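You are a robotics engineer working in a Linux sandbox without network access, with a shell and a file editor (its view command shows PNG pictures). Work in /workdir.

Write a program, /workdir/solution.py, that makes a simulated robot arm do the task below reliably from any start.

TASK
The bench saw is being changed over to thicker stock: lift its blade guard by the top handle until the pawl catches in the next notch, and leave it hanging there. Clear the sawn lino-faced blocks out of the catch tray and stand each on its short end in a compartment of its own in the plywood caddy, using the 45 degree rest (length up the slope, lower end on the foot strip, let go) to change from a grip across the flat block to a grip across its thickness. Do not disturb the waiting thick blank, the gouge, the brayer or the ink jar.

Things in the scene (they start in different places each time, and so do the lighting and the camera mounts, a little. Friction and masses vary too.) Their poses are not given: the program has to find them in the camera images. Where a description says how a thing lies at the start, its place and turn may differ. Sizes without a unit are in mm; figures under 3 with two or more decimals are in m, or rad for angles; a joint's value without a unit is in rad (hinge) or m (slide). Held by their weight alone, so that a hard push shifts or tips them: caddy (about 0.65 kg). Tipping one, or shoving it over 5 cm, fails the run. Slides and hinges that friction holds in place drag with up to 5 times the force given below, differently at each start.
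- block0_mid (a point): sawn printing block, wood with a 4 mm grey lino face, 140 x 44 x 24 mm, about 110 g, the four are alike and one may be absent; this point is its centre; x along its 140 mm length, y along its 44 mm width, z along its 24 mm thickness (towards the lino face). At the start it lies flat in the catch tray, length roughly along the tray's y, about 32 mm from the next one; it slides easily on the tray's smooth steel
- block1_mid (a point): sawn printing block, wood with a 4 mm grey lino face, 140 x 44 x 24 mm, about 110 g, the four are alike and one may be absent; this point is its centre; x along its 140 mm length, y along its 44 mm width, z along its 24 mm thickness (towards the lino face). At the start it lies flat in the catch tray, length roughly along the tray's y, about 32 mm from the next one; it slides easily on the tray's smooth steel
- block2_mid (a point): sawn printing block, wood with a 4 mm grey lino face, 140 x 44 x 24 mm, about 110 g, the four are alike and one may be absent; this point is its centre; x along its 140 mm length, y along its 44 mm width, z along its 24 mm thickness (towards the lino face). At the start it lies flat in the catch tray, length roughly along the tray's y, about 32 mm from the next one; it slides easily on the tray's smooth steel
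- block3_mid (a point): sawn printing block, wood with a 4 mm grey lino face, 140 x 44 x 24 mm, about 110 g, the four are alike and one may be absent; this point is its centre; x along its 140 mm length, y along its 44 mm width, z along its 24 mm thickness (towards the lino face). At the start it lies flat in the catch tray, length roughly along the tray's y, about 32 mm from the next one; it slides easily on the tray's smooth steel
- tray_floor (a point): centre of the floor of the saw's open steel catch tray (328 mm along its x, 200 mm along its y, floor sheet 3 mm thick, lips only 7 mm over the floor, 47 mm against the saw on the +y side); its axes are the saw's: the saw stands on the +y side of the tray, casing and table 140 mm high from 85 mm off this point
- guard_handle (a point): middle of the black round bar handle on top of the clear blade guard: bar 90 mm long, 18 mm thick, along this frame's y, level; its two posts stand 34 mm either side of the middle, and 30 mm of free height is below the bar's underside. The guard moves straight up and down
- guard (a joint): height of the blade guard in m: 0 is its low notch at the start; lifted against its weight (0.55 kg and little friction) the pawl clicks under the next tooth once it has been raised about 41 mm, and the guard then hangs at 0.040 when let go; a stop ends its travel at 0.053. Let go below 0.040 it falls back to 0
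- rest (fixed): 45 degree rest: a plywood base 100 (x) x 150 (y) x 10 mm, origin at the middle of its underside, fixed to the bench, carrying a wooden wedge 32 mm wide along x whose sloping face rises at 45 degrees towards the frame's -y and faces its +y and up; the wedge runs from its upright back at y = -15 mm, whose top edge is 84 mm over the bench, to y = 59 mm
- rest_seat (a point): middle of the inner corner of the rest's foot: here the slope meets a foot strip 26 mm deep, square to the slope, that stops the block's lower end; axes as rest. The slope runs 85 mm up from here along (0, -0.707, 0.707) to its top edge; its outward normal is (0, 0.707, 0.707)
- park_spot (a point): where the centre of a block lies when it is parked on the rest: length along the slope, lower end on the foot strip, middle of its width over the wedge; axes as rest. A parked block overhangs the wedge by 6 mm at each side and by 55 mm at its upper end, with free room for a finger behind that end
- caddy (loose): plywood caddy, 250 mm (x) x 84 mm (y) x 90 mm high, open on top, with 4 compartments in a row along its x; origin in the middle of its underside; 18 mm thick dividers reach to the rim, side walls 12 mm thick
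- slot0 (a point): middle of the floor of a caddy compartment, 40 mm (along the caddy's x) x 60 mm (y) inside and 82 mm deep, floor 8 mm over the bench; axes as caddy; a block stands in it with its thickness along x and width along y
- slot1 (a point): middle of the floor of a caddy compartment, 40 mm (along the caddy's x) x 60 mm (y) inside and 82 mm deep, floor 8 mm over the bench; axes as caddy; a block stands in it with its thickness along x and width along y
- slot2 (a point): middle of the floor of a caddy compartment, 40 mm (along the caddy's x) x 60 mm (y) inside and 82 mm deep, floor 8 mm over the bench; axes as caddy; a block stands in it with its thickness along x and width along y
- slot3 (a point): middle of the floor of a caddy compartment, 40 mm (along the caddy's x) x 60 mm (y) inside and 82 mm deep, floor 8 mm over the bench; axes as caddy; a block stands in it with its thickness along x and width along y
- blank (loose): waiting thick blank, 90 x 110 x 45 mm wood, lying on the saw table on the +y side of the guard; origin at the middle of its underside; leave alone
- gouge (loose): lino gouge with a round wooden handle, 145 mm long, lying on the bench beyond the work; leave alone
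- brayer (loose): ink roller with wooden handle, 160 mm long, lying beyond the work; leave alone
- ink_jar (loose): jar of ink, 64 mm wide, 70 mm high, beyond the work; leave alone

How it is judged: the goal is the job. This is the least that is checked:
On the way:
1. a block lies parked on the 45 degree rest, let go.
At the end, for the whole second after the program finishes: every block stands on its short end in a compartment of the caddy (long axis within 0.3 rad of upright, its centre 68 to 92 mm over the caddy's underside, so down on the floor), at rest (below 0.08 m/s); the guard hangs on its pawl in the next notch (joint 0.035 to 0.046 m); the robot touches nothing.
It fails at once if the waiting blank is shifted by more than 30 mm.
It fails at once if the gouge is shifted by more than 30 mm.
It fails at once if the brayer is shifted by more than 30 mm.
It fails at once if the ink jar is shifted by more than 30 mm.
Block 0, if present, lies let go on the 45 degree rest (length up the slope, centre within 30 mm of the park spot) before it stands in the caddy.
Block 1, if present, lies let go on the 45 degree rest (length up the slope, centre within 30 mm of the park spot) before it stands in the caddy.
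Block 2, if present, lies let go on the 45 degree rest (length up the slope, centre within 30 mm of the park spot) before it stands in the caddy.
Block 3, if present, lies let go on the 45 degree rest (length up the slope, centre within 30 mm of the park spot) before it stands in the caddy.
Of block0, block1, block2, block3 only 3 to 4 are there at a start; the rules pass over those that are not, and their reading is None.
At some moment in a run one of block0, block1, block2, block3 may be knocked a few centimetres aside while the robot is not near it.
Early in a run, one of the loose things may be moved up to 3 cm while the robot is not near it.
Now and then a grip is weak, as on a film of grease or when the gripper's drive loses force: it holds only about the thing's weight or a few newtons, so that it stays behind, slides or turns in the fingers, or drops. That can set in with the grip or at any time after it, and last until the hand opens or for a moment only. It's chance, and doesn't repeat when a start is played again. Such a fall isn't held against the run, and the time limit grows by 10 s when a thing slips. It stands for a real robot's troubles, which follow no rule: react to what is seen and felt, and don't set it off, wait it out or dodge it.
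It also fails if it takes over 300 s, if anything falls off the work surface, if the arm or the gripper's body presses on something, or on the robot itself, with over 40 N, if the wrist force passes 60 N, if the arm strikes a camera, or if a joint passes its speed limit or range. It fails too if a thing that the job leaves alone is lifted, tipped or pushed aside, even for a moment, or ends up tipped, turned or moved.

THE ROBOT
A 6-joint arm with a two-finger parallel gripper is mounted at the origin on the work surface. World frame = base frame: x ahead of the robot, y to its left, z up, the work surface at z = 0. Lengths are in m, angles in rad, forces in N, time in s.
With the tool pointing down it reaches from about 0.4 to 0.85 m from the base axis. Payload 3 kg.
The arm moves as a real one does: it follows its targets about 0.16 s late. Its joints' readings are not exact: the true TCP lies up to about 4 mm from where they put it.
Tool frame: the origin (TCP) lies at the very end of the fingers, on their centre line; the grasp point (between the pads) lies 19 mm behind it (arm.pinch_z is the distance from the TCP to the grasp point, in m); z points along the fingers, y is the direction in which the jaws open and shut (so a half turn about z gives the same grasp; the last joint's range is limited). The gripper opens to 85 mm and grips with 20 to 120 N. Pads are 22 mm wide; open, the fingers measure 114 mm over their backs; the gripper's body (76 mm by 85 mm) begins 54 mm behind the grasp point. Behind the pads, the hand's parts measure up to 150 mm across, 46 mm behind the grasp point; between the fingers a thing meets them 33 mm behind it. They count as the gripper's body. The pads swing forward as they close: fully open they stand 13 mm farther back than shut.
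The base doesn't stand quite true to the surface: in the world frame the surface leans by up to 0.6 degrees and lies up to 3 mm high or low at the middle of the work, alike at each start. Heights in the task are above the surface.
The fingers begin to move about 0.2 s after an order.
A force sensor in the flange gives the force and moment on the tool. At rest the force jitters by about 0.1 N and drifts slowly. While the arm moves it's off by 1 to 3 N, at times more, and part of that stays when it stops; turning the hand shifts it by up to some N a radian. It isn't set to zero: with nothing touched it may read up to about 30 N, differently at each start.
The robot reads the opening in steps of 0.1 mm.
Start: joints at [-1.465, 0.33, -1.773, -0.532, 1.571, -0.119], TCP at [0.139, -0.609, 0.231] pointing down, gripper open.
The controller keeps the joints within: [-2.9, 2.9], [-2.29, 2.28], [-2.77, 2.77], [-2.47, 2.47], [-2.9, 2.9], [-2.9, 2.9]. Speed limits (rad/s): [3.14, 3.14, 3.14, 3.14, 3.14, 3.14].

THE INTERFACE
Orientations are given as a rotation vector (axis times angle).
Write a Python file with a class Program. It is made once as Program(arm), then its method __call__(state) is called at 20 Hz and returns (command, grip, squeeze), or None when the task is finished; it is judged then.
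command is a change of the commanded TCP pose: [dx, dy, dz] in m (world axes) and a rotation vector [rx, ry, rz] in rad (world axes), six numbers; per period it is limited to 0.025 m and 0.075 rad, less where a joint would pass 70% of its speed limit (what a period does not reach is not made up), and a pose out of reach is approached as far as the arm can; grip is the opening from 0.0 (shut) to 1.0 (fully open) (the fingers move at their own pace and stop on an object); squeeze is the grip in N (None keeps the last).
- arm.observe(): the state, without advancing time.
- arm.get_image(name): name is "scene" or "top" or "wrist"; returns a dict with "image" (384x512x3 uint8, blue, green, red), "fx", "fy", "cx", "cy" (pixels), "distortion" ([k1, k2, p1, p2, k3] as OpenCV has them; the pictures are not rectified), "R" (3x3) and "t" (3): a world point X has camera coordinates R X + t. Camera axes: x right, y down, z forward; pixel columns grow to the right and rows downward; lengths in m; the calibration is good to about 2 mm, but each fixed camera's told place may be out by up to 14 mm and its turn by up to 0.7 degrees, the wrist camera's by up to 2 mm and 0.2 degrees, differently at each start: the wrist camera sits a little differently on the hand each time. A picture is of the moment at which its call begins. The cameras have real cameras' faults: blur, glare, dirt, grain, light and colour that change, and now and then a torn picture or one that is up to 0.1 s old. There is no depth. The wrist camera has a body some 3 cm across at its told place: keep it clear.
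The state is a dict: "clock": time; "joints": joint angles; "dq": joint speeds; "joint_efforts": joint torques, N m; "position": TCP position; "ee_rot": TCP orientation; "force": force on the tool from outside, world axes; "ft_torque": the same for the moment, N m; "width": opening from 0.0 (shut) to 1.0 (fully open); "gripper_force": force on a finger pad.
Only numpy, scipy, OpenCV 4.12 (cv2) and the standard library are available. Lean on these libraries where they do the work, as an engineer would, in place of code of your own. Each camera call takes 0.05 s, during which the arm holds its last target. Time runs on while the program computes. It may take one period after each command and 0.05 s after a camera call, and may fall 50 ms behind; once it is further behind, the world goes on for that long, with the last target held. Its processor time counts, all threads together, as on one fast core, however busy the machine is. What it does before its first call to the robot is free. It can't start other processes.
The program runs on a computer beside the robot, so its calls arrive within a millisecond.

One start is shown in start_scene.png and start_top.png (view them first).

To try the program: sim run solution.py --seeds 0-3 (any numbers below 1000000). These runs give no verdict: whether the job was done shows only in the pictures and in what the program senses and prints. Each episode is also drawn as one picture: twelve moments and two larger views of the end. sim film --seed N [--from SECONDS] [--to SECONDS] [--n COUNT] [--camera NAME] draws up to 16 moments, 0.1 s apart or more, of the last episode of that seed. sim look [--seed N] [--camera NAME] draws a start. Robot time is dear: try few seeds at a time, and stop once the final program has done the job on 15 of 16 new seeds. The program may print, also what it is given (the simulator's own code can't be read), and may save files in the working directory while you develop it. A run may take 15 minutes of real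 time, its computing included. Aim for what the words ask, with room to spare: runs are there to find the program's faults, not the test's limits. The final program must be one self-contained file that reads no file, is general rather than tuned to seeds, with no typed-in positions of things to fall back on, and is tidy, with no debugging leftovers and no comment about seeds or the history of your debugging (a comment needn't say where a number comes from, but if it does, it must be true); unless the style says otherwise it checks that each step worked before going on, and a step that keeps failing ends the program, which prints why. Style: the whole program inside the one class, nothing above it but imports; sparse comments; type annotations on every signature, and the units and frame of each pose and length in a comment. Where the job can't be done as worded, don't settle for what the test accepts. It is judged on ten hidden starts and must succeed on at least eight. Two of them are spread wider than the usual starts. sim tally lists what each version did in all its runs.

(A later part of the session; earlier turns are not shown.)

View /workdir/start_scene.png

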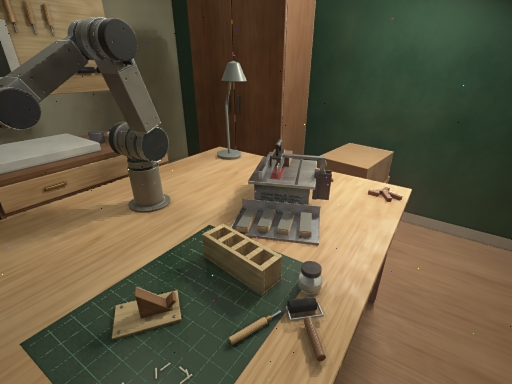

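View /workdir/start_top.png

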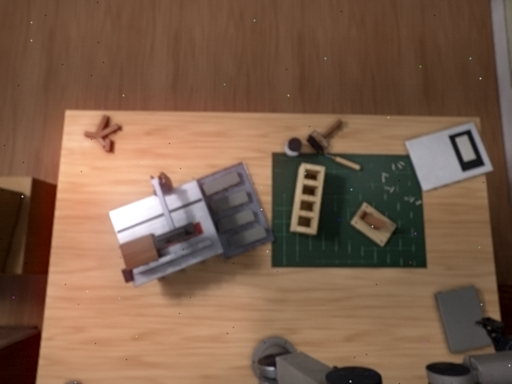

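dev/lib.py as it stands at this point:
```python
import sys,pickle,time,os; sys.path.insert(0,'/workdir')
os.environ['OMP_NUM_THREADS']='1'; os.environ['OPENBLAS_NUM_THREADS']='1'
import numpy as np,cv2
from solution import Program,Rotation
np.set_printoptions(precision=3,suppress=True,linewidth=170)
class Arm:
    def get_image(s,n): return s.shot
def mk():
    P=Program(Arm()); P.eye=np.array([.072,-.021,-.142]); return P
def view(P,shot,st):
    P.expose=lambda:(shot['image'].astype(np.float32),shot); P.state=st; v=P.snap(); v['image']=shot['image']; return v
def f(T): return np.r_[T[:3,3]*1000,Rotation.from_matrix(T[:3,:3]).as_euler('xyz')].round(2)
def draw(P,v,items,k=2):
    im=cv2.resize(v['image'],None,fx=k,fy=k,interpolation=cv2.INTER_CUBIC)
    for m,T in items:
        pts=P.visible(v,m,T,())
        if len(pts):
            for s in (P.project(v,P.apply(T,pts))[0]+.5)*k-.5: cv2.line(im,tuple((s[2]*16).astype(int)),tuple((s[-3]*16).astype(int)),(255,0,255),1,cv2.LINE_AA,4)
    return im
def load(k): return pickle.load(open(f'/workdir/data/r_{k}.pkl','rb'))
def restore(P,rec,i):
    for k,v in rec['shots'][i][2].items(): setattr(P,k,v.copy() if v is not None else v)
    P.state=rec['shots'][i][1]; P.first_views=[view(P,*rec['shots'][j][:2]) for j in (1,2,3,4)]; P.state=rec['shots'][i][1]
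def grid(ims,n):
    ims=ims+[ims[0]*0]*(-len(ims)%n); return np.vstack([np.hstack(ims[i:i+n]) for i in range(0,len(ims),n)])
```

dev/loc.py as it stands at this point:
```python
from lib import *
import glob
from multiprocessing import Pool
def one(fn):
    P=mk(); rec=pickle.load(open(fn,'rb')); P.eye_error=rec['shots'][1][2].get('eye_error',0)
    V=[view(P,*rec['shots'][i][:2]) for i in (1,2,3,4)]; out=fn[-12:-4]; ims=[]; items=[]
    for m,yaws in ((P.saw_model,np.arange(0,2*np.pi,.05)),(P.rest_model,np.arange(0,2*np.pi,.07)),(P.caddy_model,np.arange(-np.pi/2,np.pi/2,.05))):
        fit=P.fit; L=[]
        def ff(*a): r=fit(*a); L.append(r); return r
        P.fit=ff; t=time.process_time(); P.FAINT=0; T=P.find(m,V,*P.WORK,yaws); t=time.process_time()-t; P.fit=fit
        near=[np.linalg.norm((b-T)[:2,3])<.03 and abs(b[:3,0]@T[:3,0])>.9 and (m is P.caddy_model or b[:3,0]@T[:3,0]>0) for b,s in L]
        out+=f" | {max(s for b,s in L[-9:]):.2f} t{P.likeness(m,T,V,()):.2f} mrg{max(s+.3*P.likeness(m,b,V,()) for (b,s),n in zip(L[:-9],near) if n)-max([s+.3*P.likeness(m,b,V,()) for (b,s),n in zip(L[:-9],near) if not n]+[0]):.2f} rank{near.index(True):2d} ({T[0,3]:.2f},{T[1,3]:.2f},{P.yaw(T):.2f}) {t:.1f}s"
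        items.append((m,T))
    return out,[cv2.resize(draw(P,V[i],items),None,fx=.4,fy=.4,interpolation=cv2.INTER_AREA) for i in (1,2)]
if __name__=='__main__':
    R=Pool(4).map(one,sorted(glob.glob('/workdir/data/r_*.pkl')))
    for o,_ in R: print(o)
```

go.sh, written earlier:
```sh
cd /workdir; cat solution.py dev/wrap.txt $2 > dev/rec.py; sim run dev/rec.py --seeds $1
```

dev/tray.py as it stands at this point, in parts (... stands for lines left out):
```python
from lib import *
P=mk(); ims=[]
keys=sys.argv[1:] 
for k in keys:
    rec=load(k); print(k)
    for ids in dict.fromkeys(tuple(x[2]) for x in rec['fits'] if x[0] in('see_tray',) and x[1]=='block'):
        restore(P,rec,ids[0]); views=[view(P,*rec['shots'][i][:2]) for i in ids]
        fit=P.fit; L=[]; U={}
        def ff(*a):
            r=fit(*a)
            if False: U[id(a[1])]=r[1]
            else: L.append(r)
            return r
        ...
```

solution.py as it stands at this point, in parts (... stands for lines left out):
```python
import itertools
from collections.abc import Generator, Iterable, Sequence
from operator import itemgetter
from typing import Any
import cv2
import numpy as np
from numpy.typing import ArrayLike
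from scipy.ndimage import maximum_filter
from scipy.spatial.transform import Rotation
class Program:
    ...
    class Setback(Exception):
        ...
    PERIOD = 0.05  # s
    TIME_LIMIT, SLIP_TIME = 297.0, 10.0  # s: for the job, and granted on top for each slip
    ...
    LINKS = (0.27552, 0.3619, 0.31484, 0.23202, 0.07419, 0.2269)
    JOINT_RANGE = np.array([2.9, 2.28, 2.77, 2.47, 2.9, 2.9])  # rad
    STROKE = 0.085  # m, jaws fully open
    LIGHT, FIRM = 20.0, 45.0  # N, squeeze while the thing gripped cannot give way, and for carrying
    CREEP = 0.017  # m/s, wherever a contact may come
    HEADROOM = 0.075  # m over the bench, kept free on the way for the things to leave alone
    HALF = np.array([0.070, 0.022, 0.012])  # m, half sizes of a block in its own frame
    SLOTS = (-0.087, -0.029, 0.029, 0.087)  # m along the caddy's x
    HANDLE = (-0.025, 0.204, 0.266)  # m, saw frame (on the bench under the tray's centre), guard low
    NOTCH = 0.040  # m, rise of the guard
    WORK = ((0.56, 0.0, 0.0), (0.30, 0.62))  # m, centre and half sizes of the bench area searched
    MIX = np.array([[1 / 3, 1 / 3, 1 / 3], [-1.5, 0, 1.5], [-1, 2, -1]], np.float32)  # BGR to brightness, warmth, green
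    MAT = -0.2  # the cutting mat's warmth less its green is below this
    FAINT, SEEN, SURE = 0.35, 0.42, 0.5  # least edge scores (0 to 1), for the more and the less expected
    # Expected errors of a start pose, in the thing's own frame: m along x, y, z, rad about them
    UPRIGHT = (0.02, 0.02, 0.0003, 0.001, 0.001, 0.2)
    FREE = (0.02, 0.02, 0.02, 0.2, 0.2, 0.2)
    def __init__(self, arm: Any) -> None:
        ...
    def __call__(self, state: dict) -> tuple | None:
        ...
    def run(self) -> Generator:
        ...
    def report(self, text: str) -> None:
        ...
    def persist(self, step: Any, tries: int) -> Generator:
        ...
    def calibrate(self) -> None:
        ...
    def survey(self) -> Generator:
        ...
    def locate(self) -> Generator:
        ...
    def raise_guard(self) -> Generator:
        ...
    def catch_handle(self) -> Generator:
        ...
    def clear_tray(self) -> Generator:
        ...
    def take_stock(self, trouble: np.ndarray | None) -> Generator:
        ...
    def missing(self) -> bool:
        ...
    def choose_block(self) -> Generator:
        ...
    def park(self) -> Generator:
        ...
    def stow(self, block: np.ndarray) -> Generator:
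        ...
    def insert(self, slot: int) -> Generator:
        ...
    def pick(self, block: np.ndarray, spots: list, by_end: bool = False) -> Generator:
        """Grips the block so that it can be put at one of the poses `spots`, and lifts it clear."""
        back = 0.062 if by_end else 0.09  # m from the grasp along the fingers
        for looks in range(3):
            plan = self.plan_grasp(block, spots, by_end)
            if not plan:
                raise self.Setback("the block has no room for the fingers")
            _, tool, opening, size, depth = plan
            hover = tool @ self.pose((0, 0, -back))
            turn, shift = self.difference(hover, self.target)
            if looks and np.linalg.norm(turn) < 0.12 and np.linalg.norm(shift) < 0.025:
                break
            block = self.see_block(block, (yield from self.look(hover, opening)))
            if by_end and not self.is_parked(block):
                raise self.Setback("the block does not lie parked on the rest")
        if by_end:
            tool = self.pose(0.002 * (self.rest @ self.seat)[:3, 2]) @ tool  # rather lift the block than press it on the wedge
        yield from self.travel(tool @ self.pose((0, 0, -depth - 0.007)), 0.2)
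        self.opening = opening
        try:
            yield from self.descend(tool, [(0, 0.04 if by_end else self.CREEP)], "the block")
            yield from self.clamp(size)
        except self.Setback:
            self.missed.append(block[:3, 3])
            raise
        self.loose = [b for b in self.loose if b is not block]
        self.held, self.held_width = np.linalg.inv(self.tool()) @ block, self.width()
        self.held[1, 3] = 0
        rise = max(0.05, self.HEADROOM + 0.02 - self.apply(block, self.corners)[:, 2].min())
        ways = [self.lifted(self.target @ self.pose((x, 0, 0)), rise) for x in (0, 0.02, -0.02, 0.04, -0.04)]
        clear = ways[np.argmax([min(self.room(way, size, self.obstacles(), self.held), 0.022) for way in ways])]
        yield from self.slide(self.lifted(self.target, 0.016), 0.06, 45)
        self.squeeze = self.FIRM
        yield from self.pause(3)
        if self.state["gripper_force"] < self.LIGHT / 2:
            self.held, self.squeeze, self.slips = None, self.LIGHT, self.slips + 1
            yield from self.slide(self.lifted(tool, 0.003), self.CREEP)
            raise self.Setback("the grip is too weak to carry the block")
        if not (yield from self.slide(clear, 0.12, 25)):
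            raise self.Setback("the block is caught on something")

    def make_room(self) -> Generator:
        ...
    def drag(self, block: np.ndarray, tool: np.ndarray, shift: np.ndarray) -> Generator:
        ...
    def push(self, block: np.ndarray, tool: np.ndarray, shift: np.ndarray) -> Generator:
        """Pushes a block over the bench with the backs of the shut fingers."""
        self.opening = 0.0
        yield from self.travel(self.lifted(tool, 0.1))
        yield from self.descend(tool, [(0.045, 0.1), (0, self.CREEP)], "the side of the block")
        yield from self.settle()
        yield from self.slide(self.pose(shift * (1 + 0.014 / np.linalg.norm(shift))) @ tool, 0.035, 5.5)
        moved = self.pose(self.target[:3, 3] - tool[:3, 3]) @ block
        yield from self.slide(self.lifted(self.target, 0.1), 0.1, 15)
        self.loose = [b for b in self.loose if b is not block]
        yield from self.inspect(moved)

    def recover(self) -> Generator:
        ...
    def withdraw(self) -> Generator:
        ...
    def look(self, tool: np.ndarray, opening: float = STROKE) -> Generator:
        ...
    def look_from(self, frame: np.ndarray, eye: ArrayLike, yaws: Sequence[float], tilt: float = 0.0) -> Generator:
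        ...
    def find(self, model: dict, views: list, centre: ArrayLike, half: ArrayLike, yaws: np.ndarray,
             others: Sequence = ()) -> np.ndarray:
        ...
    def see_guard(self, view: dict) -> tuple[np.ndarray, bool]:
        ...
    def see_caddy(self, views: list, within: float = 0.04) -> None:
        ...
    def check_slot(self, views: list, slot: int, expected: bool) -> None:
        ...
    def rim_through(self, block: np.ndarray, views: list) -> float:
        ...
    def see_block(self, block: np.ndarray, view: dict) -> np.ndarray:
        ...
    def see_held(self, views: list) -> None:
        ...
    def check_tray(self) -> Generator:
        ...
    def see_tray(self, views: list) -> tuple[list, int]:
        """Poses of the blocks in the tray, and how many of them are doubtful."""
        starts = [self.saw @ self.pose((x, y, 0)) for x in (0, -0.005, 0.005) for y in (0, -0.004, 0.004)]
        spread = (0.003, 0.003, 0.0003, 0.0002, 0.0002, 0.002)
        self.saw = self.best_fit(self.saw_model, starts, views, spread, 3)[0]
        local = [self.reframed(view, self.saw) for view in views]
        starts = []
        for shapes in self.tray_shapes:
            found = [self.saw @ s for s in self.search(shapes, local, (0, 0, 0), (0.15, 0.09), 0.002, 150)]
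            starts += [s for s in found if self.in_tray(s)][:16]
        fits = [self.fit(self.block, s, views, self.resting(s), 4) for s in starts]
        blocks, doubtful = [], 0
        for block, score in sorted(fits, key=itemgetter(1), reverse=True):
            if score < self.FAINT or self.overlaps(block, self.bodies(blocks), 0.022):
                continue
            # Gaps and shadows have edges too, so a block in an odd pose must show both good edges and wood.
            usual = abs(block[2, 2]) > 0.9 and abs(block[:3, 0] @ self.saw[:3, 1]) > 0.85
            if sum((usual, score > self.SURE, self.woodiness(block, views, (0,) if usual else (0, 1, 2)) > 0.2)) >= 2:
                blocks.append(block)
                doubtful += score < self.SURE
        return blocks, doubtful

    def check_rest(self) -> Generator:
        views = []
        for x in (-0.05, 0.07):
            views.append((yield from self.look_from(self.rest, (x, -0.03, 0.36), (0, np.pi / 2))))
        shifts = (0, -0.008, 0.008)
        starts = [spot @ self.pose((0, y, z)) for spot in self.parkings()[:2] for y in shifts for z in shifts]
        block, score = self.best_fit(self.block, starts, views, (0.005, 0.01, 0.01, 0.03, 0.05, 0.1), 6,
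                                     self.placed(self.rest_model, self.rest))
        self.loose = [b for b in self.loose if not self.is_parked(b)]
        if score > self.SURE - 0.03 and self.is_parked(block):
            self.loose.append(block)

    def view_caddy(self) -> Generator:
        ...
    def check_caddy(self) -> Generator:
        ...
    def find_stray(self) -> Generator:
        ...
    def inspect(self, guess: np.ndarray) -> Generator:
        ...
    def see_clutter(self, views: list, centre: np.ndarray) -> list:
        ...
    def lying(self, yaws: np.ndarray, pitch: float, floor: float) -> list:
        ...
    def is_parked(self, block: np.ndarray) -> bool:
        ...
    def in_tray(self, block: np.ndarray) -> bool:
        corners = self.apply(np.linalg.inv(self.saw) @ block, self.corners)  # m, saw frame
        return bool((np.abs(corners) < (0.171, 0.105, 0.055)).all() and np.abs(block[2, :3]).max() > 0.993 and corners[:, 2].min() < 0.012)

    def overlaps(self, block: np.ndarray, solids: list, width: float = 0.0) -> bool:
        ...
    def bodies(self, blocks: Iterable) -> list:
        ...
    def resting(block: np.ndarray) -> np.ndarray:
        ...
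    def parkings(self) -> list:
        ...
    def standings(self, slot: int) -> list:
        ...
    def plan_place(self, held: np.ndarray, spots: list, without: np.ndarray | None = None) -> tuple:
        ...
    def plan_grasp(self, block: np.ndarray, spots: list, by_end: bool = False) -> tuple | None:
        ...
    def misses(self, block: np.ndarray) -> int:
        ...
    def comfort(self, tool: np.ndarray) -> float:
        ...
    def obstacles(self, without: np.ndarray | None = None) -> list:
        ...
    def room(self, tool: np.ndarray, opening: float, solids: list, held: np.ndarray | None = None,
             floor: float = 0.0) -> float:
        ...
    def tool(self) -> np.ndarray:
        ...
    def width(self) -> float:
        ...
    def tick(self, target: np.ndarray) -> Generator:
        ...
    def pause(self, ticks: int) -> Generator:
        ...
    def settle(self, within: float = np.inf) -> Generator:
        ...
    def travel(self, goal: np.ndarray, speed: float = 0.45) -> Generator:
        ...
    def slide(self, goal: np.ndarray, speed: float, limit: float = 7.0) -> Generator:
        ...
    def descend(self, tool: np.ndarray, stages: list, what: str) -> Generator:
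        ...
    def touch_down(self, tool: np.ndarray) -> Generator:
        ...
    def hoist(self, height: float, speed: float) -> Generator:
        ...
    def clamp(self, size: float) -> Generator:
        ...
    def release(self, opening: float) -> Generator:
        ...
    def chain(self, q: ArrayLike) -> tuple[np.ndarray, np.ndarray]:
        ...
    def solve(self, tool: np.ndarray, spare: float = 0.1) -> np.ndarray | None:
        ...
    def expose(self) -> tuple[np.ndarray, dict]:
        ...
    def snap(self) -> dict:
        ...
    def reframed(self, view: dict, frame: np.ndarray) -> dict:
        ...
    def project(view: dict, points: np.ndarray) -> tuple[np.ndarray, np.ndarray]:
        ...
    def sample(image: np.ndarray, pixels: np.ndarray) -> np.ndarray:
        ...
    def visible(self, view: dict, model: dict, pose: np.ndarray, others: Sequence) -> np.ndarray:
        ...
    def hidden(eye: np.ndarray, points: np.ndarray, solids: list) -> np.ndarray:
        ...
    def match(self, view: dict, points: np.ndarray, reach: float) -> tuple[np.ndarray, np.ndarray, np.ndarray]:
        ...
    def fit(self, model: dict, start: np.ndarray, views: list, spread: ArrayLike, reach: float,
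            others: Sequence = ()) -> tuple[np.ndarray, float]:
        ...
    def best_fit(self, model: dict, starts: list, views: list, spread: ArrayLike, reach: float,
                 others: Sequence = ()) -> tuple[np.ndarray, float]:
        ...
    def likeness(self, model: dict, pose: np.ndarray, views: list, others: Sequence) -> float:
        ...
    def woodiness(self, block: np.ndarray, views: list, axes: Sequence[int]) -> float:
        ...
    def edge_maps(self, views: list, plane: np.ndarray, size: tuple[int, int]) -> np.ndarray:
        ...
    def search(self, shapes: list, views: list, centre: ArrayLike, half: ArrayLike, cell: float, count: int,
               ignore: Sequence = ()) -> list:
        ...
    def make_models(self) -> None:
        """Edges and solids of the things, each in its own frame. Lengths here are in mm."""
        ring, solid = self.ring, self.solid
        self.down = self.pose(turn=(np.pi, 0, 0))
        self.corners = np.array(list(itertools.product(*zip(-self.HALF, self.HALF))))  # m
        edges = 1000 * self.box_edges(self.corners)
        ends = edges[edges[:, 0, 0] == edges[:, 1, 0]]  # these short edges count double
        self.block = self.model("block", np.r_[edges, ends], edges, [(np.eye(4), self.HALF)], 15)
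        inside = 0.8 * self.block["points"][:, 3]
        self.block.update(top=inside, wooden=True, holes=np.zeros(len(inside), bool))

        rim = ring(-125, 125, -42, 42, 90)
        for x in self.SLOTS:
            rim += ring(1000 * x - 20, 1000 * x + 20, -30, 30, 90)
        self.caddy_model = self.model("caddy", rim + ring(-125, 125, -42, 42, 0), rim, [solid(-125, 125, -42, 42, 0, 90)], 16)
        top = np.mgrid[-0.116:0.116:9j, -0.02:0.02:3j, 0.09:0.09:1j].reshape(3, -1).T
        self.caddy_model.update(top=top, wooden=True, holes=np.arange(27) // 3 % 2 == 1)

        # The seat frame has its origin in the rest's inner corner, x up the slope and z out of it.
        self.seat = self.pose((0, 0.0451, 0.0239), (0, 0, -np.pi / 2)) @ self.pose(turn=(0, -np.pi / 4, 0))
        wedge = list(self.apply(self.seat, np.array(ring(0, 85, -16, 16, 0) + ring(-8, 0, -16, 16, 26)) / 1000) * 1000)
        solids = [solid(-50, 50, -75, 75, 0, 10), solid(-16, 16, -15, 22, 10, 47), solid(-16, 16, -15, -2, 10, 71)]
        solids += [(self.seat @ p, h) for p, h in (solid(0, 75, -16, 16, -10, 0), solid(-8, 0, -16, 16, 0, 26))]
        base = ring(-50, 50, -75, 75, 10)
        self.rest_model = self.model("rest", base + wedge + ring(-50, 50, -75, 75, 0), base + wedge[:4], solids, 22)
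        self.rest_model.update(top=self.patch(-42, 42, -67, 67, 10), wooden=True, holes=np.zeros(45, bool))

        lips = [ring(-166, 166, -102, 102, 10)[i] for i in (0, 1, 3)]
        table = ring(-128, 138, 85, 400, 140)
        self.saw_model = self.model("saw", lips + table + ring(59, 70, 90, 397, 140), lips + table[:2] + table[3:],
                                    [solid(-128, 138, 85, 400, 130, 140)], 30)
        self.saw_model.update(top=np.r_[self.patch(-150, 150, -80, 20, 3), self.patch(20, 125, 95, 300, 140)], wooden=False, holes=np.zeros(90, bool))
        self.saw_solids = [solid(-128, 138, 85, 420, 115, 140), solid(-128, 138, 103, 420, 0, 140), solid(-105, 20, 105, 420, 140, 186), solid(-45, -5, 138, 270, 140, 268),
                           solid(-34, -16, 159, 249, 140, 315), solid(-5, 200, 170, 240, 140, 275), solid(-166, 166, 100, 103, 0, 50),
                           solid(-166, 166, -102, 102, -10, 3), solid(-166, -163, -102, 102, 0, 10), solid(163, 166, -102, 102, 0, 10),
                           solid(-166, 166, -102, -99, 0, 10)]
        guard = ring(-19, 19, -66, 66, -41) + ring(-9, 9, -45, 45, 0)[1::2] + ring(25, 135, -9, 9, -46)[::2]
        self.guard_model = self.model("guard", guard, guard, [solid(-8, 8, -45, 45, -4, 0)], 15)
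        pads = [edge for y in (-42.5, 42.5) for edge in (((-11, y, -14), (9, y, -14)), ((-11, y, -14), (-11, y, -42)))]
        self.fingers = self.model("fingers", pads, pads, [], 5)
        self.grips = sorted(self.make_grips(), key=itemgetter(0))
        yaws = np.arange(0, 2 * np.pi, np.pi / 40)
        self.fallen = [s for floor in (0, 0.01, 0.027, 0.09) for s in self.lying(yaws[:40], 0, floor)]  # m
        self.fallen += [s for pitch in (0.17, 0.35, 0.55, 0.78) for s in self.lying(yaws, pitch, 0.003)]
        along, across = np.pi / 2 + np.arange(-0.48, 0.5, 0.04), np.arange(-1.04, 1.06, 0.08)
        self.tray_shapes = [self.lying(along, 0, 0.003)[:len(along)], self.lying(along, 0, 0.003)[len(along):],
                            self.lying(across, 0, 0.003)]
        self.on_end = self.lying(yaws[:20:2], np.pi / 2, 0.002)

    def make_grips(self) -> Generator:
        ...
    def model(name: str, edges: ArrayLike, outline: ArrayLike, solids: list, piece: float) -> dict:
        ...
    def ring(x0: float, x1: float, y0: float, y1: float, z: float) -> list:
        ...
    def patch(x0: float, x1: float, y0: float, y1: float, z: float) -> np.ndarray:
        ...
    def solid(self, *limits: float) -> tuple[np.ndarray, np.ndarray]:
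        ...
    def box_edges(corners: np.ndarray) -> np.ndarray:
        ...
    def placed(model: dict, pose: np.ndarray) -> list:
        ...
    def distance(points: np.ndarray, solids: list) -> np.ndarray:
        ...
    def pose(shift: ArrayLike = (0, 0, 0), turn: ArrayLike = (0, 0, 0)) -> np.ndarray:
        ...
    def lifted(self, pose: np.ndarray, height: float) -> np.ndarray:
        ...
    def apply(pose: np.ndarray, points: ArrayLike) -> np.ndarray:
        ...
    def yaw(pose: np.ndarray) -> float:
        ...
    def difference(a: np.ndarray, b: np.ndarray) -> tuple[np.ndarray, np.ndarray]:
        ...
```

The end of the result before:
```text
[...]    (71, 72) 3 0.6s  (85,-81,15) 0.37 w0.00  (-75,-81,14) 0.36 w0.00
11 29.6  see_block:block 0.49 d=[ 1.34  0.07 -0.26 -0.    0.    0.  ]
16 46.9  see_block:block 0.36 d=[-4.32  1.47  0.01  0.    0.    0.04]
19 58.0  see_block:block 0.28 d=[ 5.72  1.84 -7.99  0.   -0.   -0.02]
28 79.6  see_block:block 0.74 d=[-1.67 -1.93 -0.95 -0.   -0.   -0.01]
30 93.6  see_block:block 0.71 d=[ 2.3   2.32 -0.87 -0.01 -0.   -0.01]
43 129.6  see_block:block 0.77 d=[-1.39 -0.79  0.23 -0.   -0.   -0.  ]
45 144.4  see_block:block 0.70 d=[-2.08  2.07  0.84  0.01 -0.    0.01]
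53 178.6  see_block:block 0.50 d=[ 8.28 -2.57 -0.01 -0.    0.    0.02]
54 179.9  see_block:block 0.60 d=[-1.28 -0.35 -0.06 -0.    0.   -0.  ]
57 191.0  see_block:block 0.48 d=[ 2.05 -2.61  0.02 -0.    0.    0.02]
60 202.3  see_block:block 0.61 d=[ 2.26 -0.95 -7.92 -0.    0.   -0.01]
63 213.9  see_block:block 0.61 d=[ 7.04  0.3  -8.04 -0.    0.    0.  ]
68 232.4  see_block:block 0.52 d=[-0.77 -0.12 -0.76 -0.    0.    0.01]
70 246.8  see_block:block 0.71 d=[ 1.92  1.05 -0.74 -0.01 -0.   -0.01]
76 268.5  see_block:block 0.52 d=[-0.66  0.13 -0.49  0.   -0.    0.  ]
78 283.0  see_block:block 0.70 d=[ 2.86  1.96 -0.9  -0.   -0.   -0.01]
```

```bash
cd /workdir && cat > dev/t22.py <<'E'
from lib import *
P=mk(); ims=[]
for k in sys.argv[1:]:
    rec=load(k); P.eye_error=rec['shots'][1][2].get('eye_error',0); S=rec['shots'][5][2]['saw']; o=[]
    g=max([x for x in rec['fits'] if x[0]=='see_guard'][:2],key=lambda x:x[5])[4]
    for ids in dict.fromkeys(tuple(x[2]) for x in rec['fits'] if x[0]=='see_tray' and x[1]=='saw'):
        x=max([x for x in rec['fits'] if tuple(x[2])==ids and x[1]=='saw'],key=lambda x:x[5]); o.append(str(f(np.linalg.inv(S)@x[4])[:2].round(0)))
        if len(o)==1: ims+=[draw(P,view(P,*rec['shots'][ids[1]][:2]),[(P.saw_model,S)],3)[200:800,330:1280]]
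    print(k,'guard',(f(np.linalg.inv(S)@g)[:3]-np.array(P.HANDLE)*1000).round(1),' '.join(o))
cv2.imwrite('m.png',grid(ims[:6],2))
E
python3 dev/t22.py 003811d8 0009b5f8 003495df 002017c9 005e2b84 0019bd35 004a0fee 0086b402
```

View /workdir/m.png

```text
003811d8 guard [2.6 1.6 0.1] [ 7. -6.] [ 7. -6.] [ 7. -6.] [7. 1.] [7. 0.] [ 7. -1.] [ 7. -6.] [11. -6.] [7. 1.] [7. 1.] [7. 1.] [7. 1.] [11.  1.]
0009b5f8 guard [ 1.  -1.3 -0.1] [ 3. -3.] [ 3. -9.] [ 3. -9.] [ 3. -2.] [ 3. -3.] [  3. -10.] [ 3. -9.] [ 3. -9.] [ 3. -9.]
003495df guard [3.  2.2 0.1] [ 6. -5.] [6. 0.] [6. 3.] [6. 2.] [6. 2.]
002017c9 guard [3.5 1.7 0.1] [ 1. -2.] [ 1. -2.] [ 1. -0.] [ 1. -1.]
005e2b84 guard [5.1 3.  0.3] [8. 1.] [8. 0.] [8. 0.] [8. 0.] [8. 0.]
0019bd35 guard [3.5 0.3 0.2] [ 3. -3.] [ 3. -3.] [ 8. -3.] [ 3. -2.] [ 8. -2.] [ 3. -2.] [ 3. -2.]
004a0fee guard [3.  1.2 0.2] [4. 1.] [8. 0.] [8. 1.] [8. 1.] [8. 1.] [8. 1.] [8. 1.]
0086b402 guard [ 1.1 -0.2  0.1] [7. 0.] [3. 0.] [3. 0.] [3. 0.] [3. 0.] [3. 1.]
```

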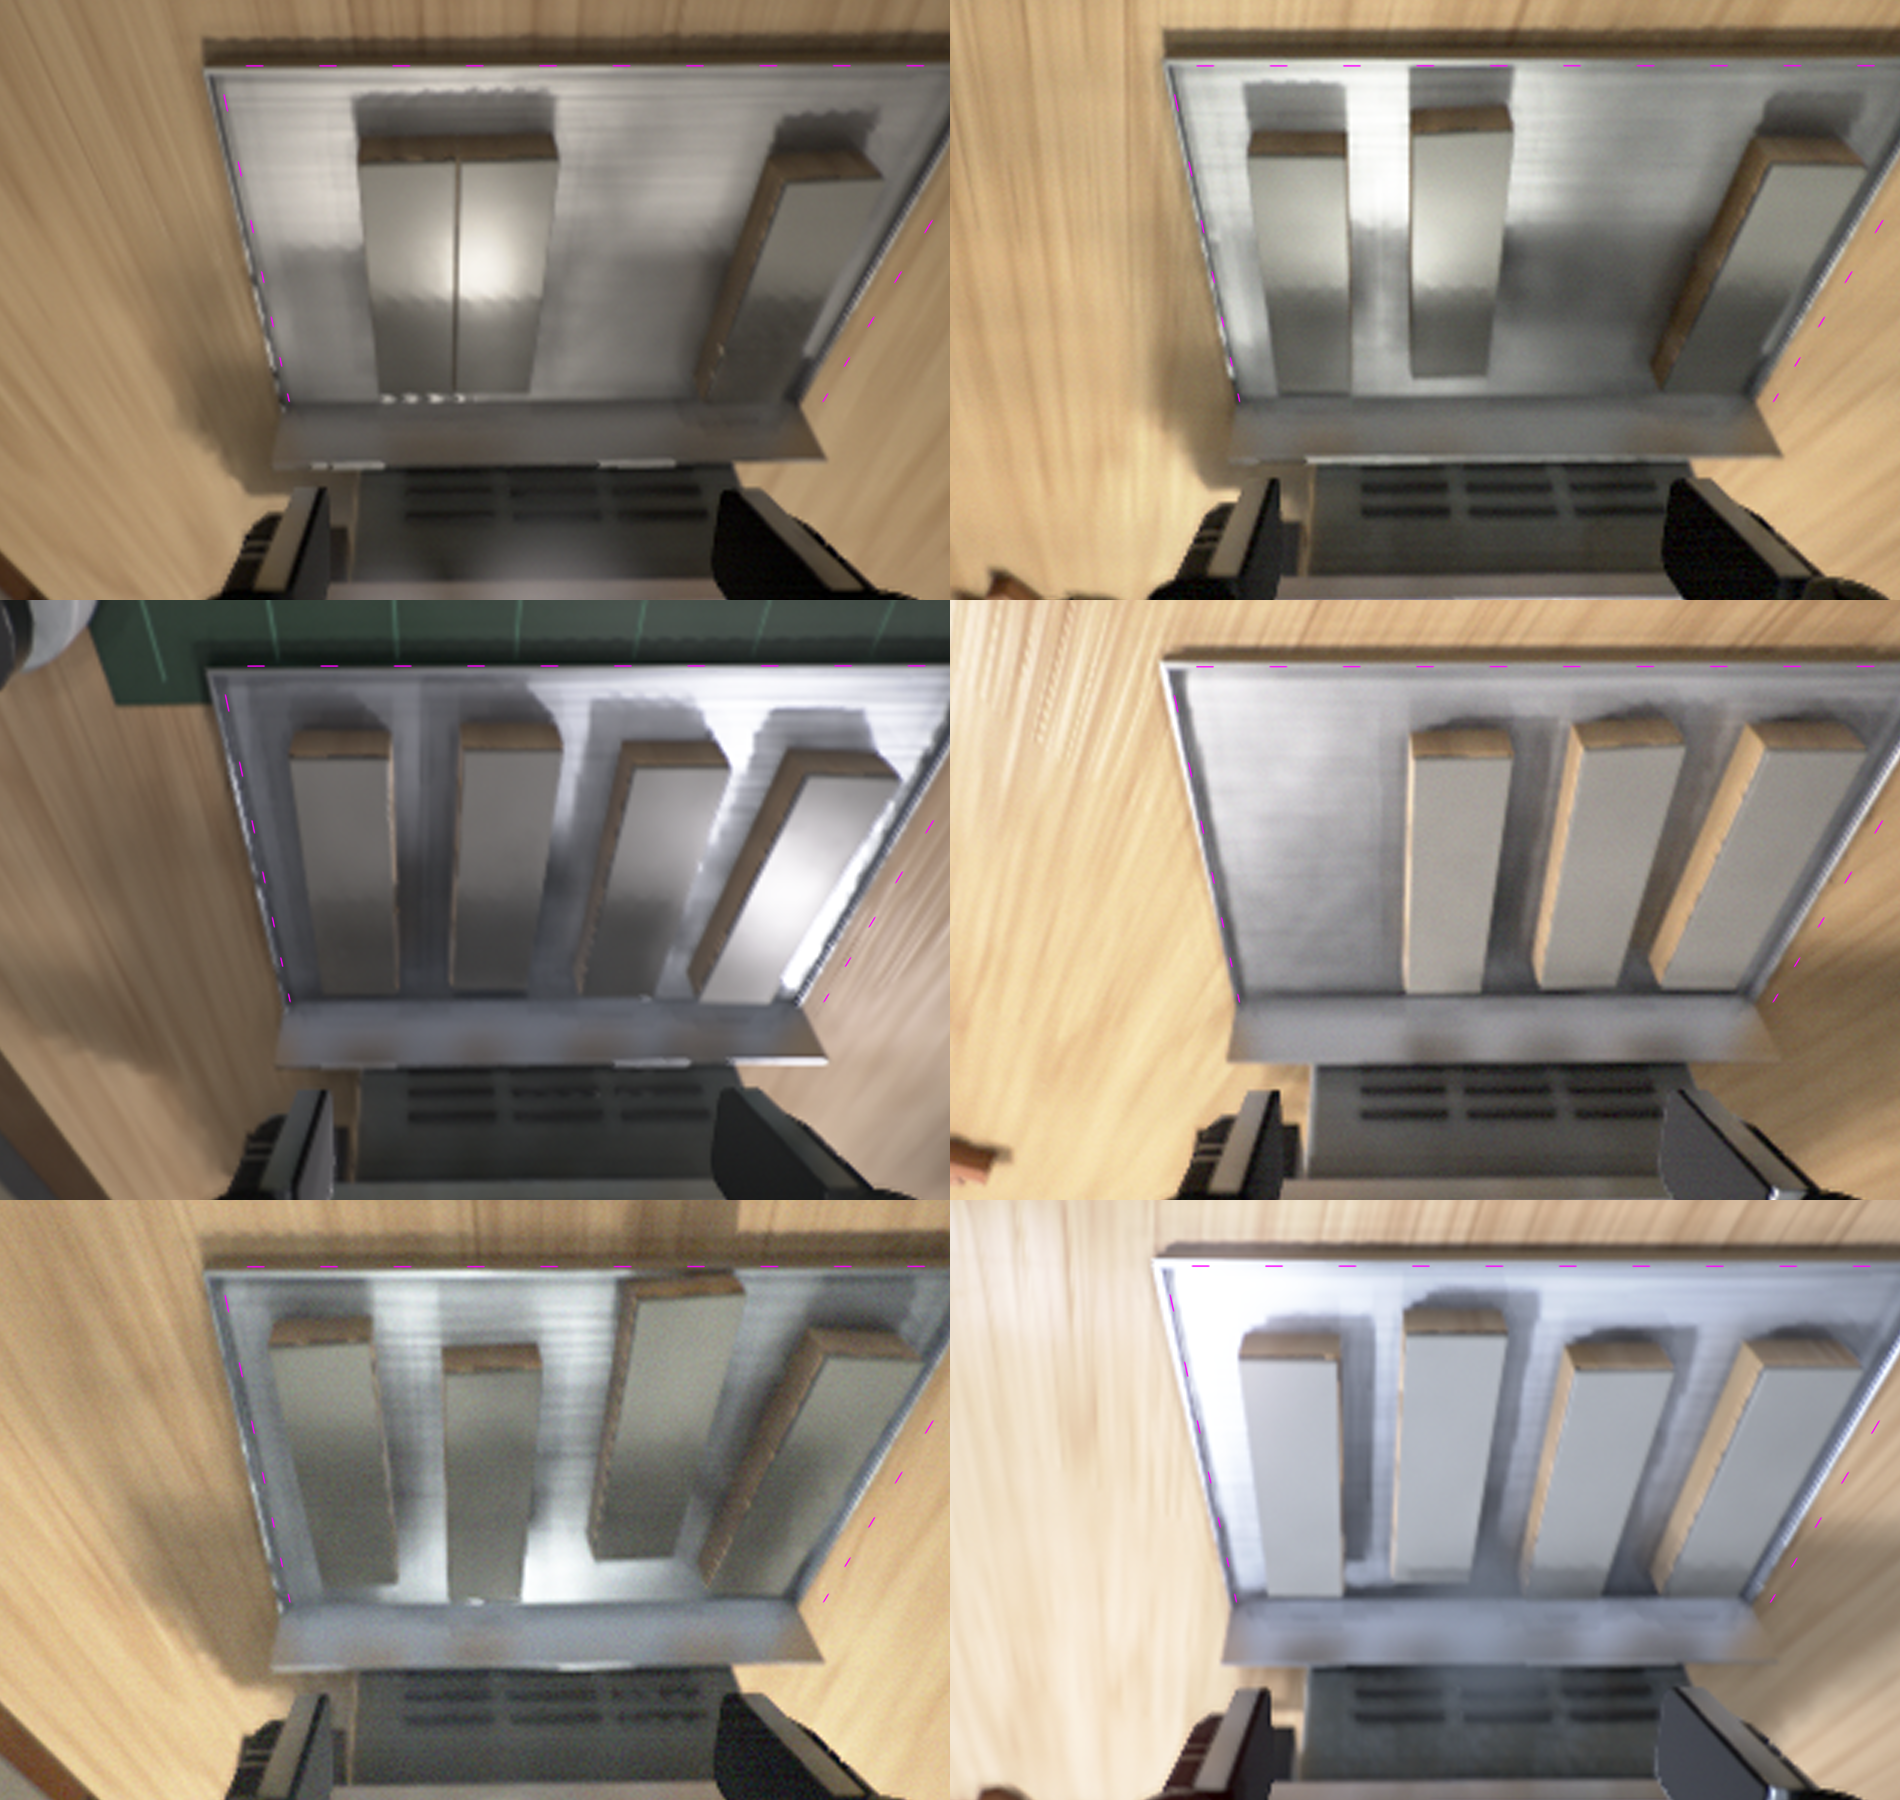

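```bash
cd /workdir && cat > dev/t23.py <<'E'
from lib import *
import glob
P=mk(); ring=P.ring
tab=ring(-133,133,85,400,140); M=P.model('t',tab+ring(54,65,90,397,140),tab,[P.solid(-133,133,85,400,130,140)],30)
E={'tabF':((-120,85,140),(120,85,140)),'tabL':((-133,100,140),(-133,380,140)),'tabR':((133,100,140),(133,380,140)),'s1':((54,100,140),(54,380,140)),'s2':((65,100,140),(65,380,140)),
'lipF':((-150,-102,10),(150,-102,10)),'lipL':((-166,-90,10),(-166,60,10)),'lipR':((166,-90,10),(166,60,10)),'wall':((-150,101,50),(150,101,50)),'wallL':((-166,101,15),(-166,101,45)),'wallR':((166,101,15),(166,101,45))}
offs=np.arange(-9,9.1,1.0); acc={}
for fn in sorted(glob.glob('data/r_*.pkl')):
    rec=pickle.load(open(fn,'rb'))
    if len(rec['shots'])<7 or 'eye_error' not in rec['shots'][1][2]: continue
    P.eye_error=rec['shots'][1][2]['eye_error']; V=[view(P,*rec['shots'][i][:2]) for i in (1,2,3,4)]
    S=rec['shots'][5][2]['saw']; T,sc=P.best_fit(M,[S@P.pose((x,0,0)) for x in (0,.003,.006)],V,P.UPRIGHT,5)
    ids=[x[2] for x in rec['fits'] if x[0]=='see_tray'][:1]
    g=[x for x in rec['fits'] if x[0]=='see_guard'][:2]
    if g: acc.setdefault('guard',[]).append(f(np.linalg.inv(T)@max(g,key=lambda x:x[5])[4])[:3])
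    for name,W in (('sv',V),('tray',[view(P,*rec['shots'][i][:2]) for i in ids[0]] if ids and rec['shots'][ids[0][1]][1]['position'][2]<.2 else [])):
        for k,(a,b) in E.items():
            n=np.array((1,0,0) if a[0]==b[0] else (0,1,0)); row=[]
            for o in offs:
                m=P.model('e',[(a+o*n,b+o*n)],[],M['solids'],30); w=[]
                for v in W:
                    p=P.visible(v,m,T,())
                    if len(p): w+=list(P.match(v,P.apply(T,p),1)[1])
                row.append(np.mean(w) if w else np.nan)
            acc.setdefault((name,k),[]).append(row)
print(np.median(acc.pop('guard'),0))
print(' '*16,' '.join('%3d'%o for o in offs))
import warnings; warnings.simplefilter('ignore')
for k,r in acc.items(): print('%-16s'%(k[0]+' '+k[1]),' '.join('%3.0f'%(100*x) for x in np.nanmean(r,0)))
E
python3 dev/t23.py
```

```text
[-27.    205.06  266.225]
                  -9  -8  -7  -6  -5  -4  -3  -2  -1   0   1   2   3   4   5   6   7   8   9
sv tabF           13  11  11  13  14  13  16  24  39  50  43  26  15  12  11   8   7   7   6
sv tabL           13  15  15  16  17  18  18  19  26  35  34  20   7   4   4   5   7   8   8
sv tabR           11  12  14  14  13  16  17  19  22  27  24  19  13  11  11  11  12  12  13
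sv s1              7   6   7   7   8  13  17  19  28  35  28  19   9   7   7  10  13  16  17
sv s2             19   9   7   7  10  13  16  17  24  30  25  21  14   6   5   6   7   6   7
sv lipF           23  26  23  17  13  16  32  51  62  56  43  33  28  24  19  19  21  22  19
sv lipL           14  13  12  12  12  13  14  14  17  25  31  41  48  45  40  30  22  16  19
sv lipR           31  31  30  30  28  25  25  25  21  18  16  13  11   9   9  10  11  12  13
sv wall            3   2   3   6  17  36  53  54  43  31  25  26  30  31  30  27  27  29  29
sv wallL          12  12  17  22  24  31  30  29  19  13   9  14  13  20  23  20  19  16  13
sv wallR          17  22  24  27  29  29  30  29  25  23  16  15  17  16  16  14  13  12  11
tray tabF         18  23  25  27  28  33  30  28  25  29  21  20  19  12   9   8   7   4   4
tray tabL        nan nan nan nan nan nan nan nan nan nan nan nan nan nan nan nan nan nan nan
tray tabR         10   8   8   5   6   7  11  13  12  30  34  32  22  10  10  15  17  19  14
tray s1          nan nan nan nan nan nan nan nan nan nan nan nan nan nan nan nan nan nan nan
tray s2          nan nan nan nan nan nan nan nan nan nan nan nan nan nan nan nan nan nan nan
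tray lipF         19  20  17  16  18  19  19  22  27  34  29  25  27  23  24  25  21  18  17
tray lipL         11  10  11  12  13  13  12  12  13  15  16  22  30  37  40  38  35  30  22
tray lipR         25  27  24  18  14  19  32  33  33  46  44  26  15  14  17  15  10   8   9
tray wall          7   8  10  15  22  29  33  35  35  35  30  27  27  26  25  24  26  26  21
tray wallL         6   7   7   6   7   6   7   9  10  15  18  27  35  35  28  14   6   7   7
tray wallR         8   5   2   3   5   8  11  18  32  43  38  27  18  10   4   6   6   7   7
```

```bash
cd /workdir && python3 - <<'E'
s=open('solution.py').read()
old=s[s.index("        lips = [ring(-166"):s.index("        guard = ring(")]
new='''        lips = [ring(-164, 164, -102, 102, 10)[i] for i in (0, 1, 3)]
        table = ring(-134, 132, 85, 400, 140)
        self.saw_model = self.model("saw", lips + table + ring(53, 64, 90, 397, 140), lips + table[:2] + table[3:],
                                    [solid(-134, 132, 85, 400, 130, 140)], 30)
        self.saw_model.update(top=np.r_[self.patch(-150, 150, -80, 20, 3), self.patch(20, 125, 95, 300, 140)], wooden=False, holes=np.zeros(90, bool))
        self.saw_solids = [
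            solid(-134, 132, 85, 420, 115, 140), solid(-134, 132, 103, 420, 0, 140),  # table, casing
            solid(-110, 17, 105, 420, 140, 186), solid(-8, 197, 170, 240, 140, 275),  # fence and blank, guard's arm
            solid(-48, -8, 138, 270, 140, 268), solid(-37, -19, 159, 249, 140, 315),  # raised guard, handle
            solid(-165, 165, -102, 102, -10, 3), solid(-165, 165, 99, 103, 0, 50),  # tray's floor, back
            solid(-165, -161, -102, 102, 0, 10), solid(161, 165, -102, 102, 0, 10), solid(-165, 165, -103, -99, 0, 10)]
'''
s=s.replace(old,new).replace("HANDLE = (-0.025, 0.204, 0.266)","HANDLE = (-0.028, 0.205, 0.266)")
old=s[s.index("        starts = [self.saw @ self.pose((x, y, 0)) for x in (0, -0.005"):s.index("        local = [self.reframed")]
s=s.replace(old,"")
s=s.replace("if score < self.FAINT or self.overlaps(block, self.bodies(blocks), 0.022)","if score < self.SEEN or self.overlaps(block, self.bodies(blocks), 0.022)")
s=s.replace('''            yield from self.descend(tool, [(0, 0.04 if by_end else self.CREEP)], "the block")
            yield from self.clamp(size)
''','''            yield from self.descend(tool, [(0, 0.04 if by_end else self.CREEP)], "the block")
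            self.loose = [b for b in self.loose if b is not block]
            yield from self.clamp(size)
''').replace('''            raise
        self.loose = [b for b in self.loose if b is not block]
''','''            raise
''')
s=s.replace('''            yield from self.slide(self.lifted(tool, 0.003), self.CREEP)
''','''            self.loose.append(block)
            yield from self.slide(self.lifted(tool, 0.003), self.CREEP)
''')
s=s.replace("(np.abs(corners) < (0.171, 0.105, 0.055))","(np.abs(corners) < (0.169, 0.106, 0.055))")
open('solution.py','w').write(s)
t=open('dev/tray.py').read().replace("L[9:]","L").replace("restore(P,rec,ids[0]);","restore(P,rec,ids[0]); P.saw=S=P.find(P.saw_model,P.first_views,*P.WORK,np.arange(0,6.28,.05)) if S is None else S;").replace("rec=load(k); print(k)","rec=load(k); print(k); S=None")
open('dev/tray.py','w').write(t)
E
python3 dev/loc.py | cut -d'|' -f1,2 | paste - -; for k in 003811d8 0009b5f8 005e2b84 006277d2; do python3 dev/tray.py $k > /tmp/tr_$k.txt & done; wait; cat /tmp/tr_*.txt | cut -c1-190
```

```text
0003dbe3 | 0.56 t1.00 mrg0.24 rank 0 (0.53,0.12,0.04) 2.6s 	00051a68 | 0.53 t0.99 mrg0.19 rank 0 (0.53,0.14,-0.03) 2.3s 
0009b5f8 | 0.65 t0.99 mrg0.28 rank 0 (0.57,0.21,0.25) 1.2s 	000ed61a | 0.59 t0.98 mrg0.20 rank 0 (0.52,0.18,0.32) 2.8s 
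00110be1 | 0.61 t0.97 mrg0.17 rank 0 (0.55,0.24,0.58) 1.9s 	0013faff | 0.50 t0.99 mrg0.14 rank 0 (0.53,0.17,0.31) 1.2s 
0019bd35 | 0.58 t1.00 mrg0.18 rank 0 (0.56,0.20,0.26) 2.9s 	001a3d9c | 0.60 t0.99 mrg0.19 rank 0 (0.56,0.07,-0.02) 1.0s 
002017c9 | 0.59 t1.00 mrg0.19 rank 0 (0.59,0.21,0.55) 1.6s 	002386a4 | 0.54 t0.99 mrg0.19 rank 0 (0.52,0.08,-0.21) 2.7s 
0023c806 | 0.53 t0.99 mrg0.19 rank 0 (0.59,0.06,-0.16) 1.5s 	002c7a19 | 0.59 t0.99 mrg0.20 rank 0 (0.48,0.19,-0.25) 1.4s 
003495df | 0.55 t0.99 mrg0.18 rank 0 (0.58,0.10,-0.01) 2.8s 	00377799 | 0.66 t1.00 mrg0.24 rank 0 (0.57,0.20,0.03) 1.7s 
003811d8 | 0.67 t0.99 mrg0.26 rank 0 (0.50,0.20,-0.08) 1.7s 	0038ed21 | 0.60 t0.99 mrg0.22 rank 0 (0.55,0.13,0.07) 2.1s 
003bf2e8 | 0.61 t0.99 mrg0.22 rank 0 (0.51,0.22,0.34) 2.7s 	003ec33a | 0.57 t1.00 mrg0.16 rank 0 (0.47,0.19,-0.18) 1.8s 
00406e89 | 0.55 t1.00 mrg0.18 rank 0 (0.56,0.03,-0.50) 2.3s 	00439b18 | 0.54 t0.99 mrg0.19 rank 0 (0.52,0.18,-0.19) 1.9s 
0046059c | 0.55 t1.00 mrg0.19 rank 0 (0.57,0.19,0.20) 1.7s 	004668df | 0.60 t0.99 mrg0.25 rank 0 (0.56,0.11,-0.17) 1.1s 
004a0fee | 0.52 t1.00 mrg0.18 rank 0 (0.57,0.03,0.18) 2.6s 	0051afe0 | 0.63 t0.99 mrg0.25 rank 0 (0.50,0.21,0.03) 1.8s 
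0054da28 | 0.57 t0.99 mrg0.32 rank 0 (0.48,0.23,-0.29) 2.2s 	005e2b84 | 0.59 t0.99 mrg0.20 rank 0 (0.53,0.18,-0.13) 2.9s 
006277d2 | 0.56 t0.99 mrg0.19 rank 0 (0.56,0.06,-0.39) 1.3s 	0075a42b | 0.51 t1.00 mrg0.29 rank 0 (0.56,0.21,0.40) 2.1s 
0086b402 | 0.55 t0.98 mrg0.11 rank 0 (0.65,0.09,0.04) 2.3s 	008c0ef3 | 0.54 t0.99 mrg0.14 rank 0 (0.59,0.02,0.18) 1.0s 
00983ac2 | 0.54 t0.99 mrg0.20 rank 0 (0.50,0.19,0.20) 2.0s 	00a27f85 | 0.57 t0.80 mrg0.19 rank 0 (0.54,0.07,0.08) 2.5s 
00a90c5b | 0.52 t1.00 mrg0.19 rank 0 (0.54,0.11,0.28) 1.7s 	00c20d51 | 0.54 t0.99 mrg0.21 rank 0 (0.52,0.07,-0.21) 2.2s 
0009b5f8
   (9, 10) 0 0.5s *(111,-1,14) 0.66 w0.43 *(37,-12,13) 0.66 w0.53 *(-114,2,13) 0.61 w0.47  (76,-27,26) 0.44 w0.00
   (14, 15) 0 0.5s *(111,-1,14) 0.66 w0.48 *(-114,2,14) 0.59 w0.48  (76,-26,26) 0.36 w0.00
   (18, 19) 0 0.7s *(111,-1,14) 0.68 w0.52 *(-114,2,13) 0.64 w0.50
   (21, 22) 0 0.5s *(111,-1,14) 0.68 w0.47 *(-137,26,13) 0.64 w0.50  (140,-37,25) 0.36 w0.00
   (28, 29) 0 0.5s *(111,-1,14) 0.66 w0.44  (76,-26,26) 0.37 w0.00
   (44, 45) 1 0.6s *(111,-1,14) 0.68 w0.48  (77,-26,26) 0.37 w0.00  (-141,-37,25) 0.35 w0.11
   (52, 53) 2 0.6s 
   (68, 69) 3 0.7s 
   (71, 72) 3 0.5s 
003811d8
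   (9, 10) 0 0.8s *(38,-0,15) 0.58 w0.42 *(-109,9,14) 0.54 w0.42 *(80,1,15) 0.51 w0.42  (-139,-31,25) 0.36 w0.01
   (14, 15) 0 0.7s *(37,0,14) 0.57 w0.44 *(80,1,15) 0.52 w0.47
   (17, 18) 0 0.6s *(37,0,14) 0.56 w0.42 *(80,1,15) 0.52 w0.46
   (20, 21) 0 0.7s *(37,-0,15) 0.56 w0.44 *(79,1,15) 0.52 w0.45
   (33, 34) 0 0.7s *(37,-0,15) 0.58 w0.41 *(79,1,15) 0.50 w0.42
   (49, 50) 1 0.6s *(37,0,14) 0.59 w0.39 *(80,1,15) 0.51 w0.42  (-136,-34,26) 0.36 w0.01
   (51, 52) 1 0.7s *(37,0,14) 0.66 w0.41 *(96,1,15) 0.65 w0.39  (139,2,15) 0.36 w0.00
   (55, 56) 1 0.5s *(37,0,14) 0.64 w0.45 *(96,2,15) 0.64 w0.43
   (58, 59) 1 0.4s *(96,2,14) 0.65 w0.44 *(37,0,14) 0.63 w0.46
   (61, 62) 1 0.4s *(37,0,14) 0.65 w0.39 *(96,2,15) 0.64 w0.38  (139,2,15) 0.36 w0.00
   (64, 65) 1 0.4s *(37,0,14) 0.65 w0.39 *(96,2,14) 0.63 w0.41  (139,2,15) 0.36 w0.00  (-136,-33,26) 0.36 w0.00
   (66, 67) 1 0.5s *(96,2,14) 0.63 w0.42 *(23,0,14) 0.61 w0.35  (51,1,15) 0.42 w0.02  (140,2,15) 0.36 w0.00  (-137,-34,26) 0.35 w0.00
   (74, 75) 2 0.5s *(96,2,14) 0.65 w0.42  (62,-22,26) 0.38 w0.00  (139,2,15) 0.36 w0.00
005e2b84
   (9, 10) 0 0.8s *(43,3,15) 0.63 w0.48 *(-35,-27,14) 0.62 w0.70 *(117,-8,15) 0.59 w0.46 *(-114,1,14) 0.58 w0.29  (78,-22,26) 0.47 w0.00  (-71,-29,14) 0.43 w0.00
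   (16, 17) 1 0.8s *(-36,-27,14) 0.61 w0.68 *(116,-8,15) 0.57 w0.46 *(-114,1,14) 0.56 w0.35  (-70,-28,14) 0.43 w0.00  (146,-28,25) 0.42 w0.00
   (23, 24) 2 0.7s *(-36,-27,14) 0.61 w0.68 *(-114,1,14) 0.57 w0.38  (-70,-28,14) 0.44 w0.00  (85,-76,15) 0.41 w0.00
   (30, 31) 3 0.5s *(-113,-2,14) 0.58 w0.44  (85,-76,15) 0.40 w0.01
   (37, 38) 4 0.5s  (85,-76,15) 0.41 w0.01  (-139,-32,24) 0.36 w0.22
006277d2
   (7, 8) 0 0.7s *(38,-1,13) 0.67 w0.74 *(115,12,13) 0.66 w0.75 *(-37,3,13) 0.66 w0.79 *(-110,-5,14) 0.60 w0.74  (-75,-26,25) 0.46 w0.09  (11,-87,26) 0.43 w0.00
   (14, 15) 1 0.6s *(-37,3,13) 0.66 w0.79 *(115,12,13) 0.65 w0.72 *(-110,-5,15) 0.58 w0.77  (-74,-29,25) 0.43 w0.04  (24,-87,25) 0.40 w0.00  (-140,-29,25) 0.36 w0.10
   (21, 22) 2 0.5s *(-37,3,13) 0.65 w0.72 *(-110,-5,15) 0.60 w0.70  (-74,-29,25) 0.43 w0.05  (48,-87,25) 0.39 w0.01  (131,-27,14) 0.37 w0.00  (-140,-29,25) 0.35 w0.16
   (26, 27) 2 0.5s *(-38,2,13) 0.67 w0.76 *(-110,-4,14) 0.61 w0.82  (-75,-25,25) 0.45 w0.11  (83,-75,14) 0.39 w0.00  (-140,-29,25) 0.36 w0.15
   (33, 34) 3 0.6s *(-110,-5,14) 0.61 w0.74  (-64,-25,14) 0.38 w0.01  (-140,-29,25) 0.37 w0.17  (57,-87,25) 0.36 w0.01  (-86,93,25) 0.35 w0.00
   (40, 41) 4 0.6s  (66,-87,25) 0.38 w0.00
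```

```bash
cd /workdir && python3 - <<'E'
s=open('solution.py').read()
old=s[s.index("            usual = abs(block[2, 2]) > 0.9"):s.index("                blocks.append(block)\n                doubtful")]
s=s.replace(old,'''            along, flat = abs(block[:3, 0] @ self.saw[:3, 1]) > 0.85, abs(block[2, 2]) > 0.9
            wooden = self.woodiness(block, views, (0,) if along else (0, 1, 2)) > 0.2
            if sum((along and flat, score > self.SURE, wooden)) >= 2:
''')
open('solution.py','w').write(s)
E
cat > dev/wall.txt <<'E'

Rec = Program
class Program(Rec):
    """Drops the first block beside the caddy and stops once it is on the rest."""
    def raise_guard(s):
        yield from s.pause(1)
    def park(s):
        if not hasattr(s, 'did'):
            s.did = 1
            side = -np.sign((np.linalg.inv(s.caddy) @ s.rest)[1, 3])
            tools = [s.caddy @ s.pose((0, side * 0.072, 0.10), (0, 0, a)) @ s.down for a in (0, np.pi)]
            tool = max(tools, key=s.comfort)
            yield from s.travel(s.lifted(tool, 0.05)); yield from s.slide(tool, 0.1, 30); yield from s.settle()
            s.opening = 0.055; yield from s.pause(10); s.opening = 0; yield from s.pause(30)
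        r = yield from Rec.park(s)
        raise StopAll
    def run(s):
        try: yield from Rec.run(s)
        except StopAll: pass
class StopAll(Exception): pass
E
bash dev/go.sh 18,21 dev/wall.txt
```

```text
seed 18: ran (94.1 s, 8.25 s of it while the program computed)
  peaks (forces smoothed over 0.04 s; joint_speed as a share of its limit): {'wrist_N': 15.05, 'joint_speed': 0.4}
  printed:
      27.3 s  the block slipped out of the fingers
      50.4 s  found a stray block at [ 0.458 -0.405  0.012]
      50.4 s  shifting a hemmed-in block by 22 mm
      67.9 s  shifting a hemmed-in block by 22 mm
      92.8 s  block let go on the rest, -1.9 mm from the expected height
    rec 0046059c
seed 21: ran (64.36 s, 5.91 s of it while the program computed)
  peaks (forces smoothed over 0.04 s; joint_speed as a share of its limit): {'wrist_N': 7.2, 'joint_speed': 0.55}
  printed:
      25.8 s  the block slipped out of the fingers
      47.2 s  found a stray block at [ 0.616 -0.032  0.019]
      63.1 s  block let go on the rest, -2.0 mm from the expected height
    rec 0054da28
seed 18 drawn, picture: /workdir/pics/film_99_18.png
seed 21 drawn, picture: /workdir/pics/film_99_21.png
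2 run
```

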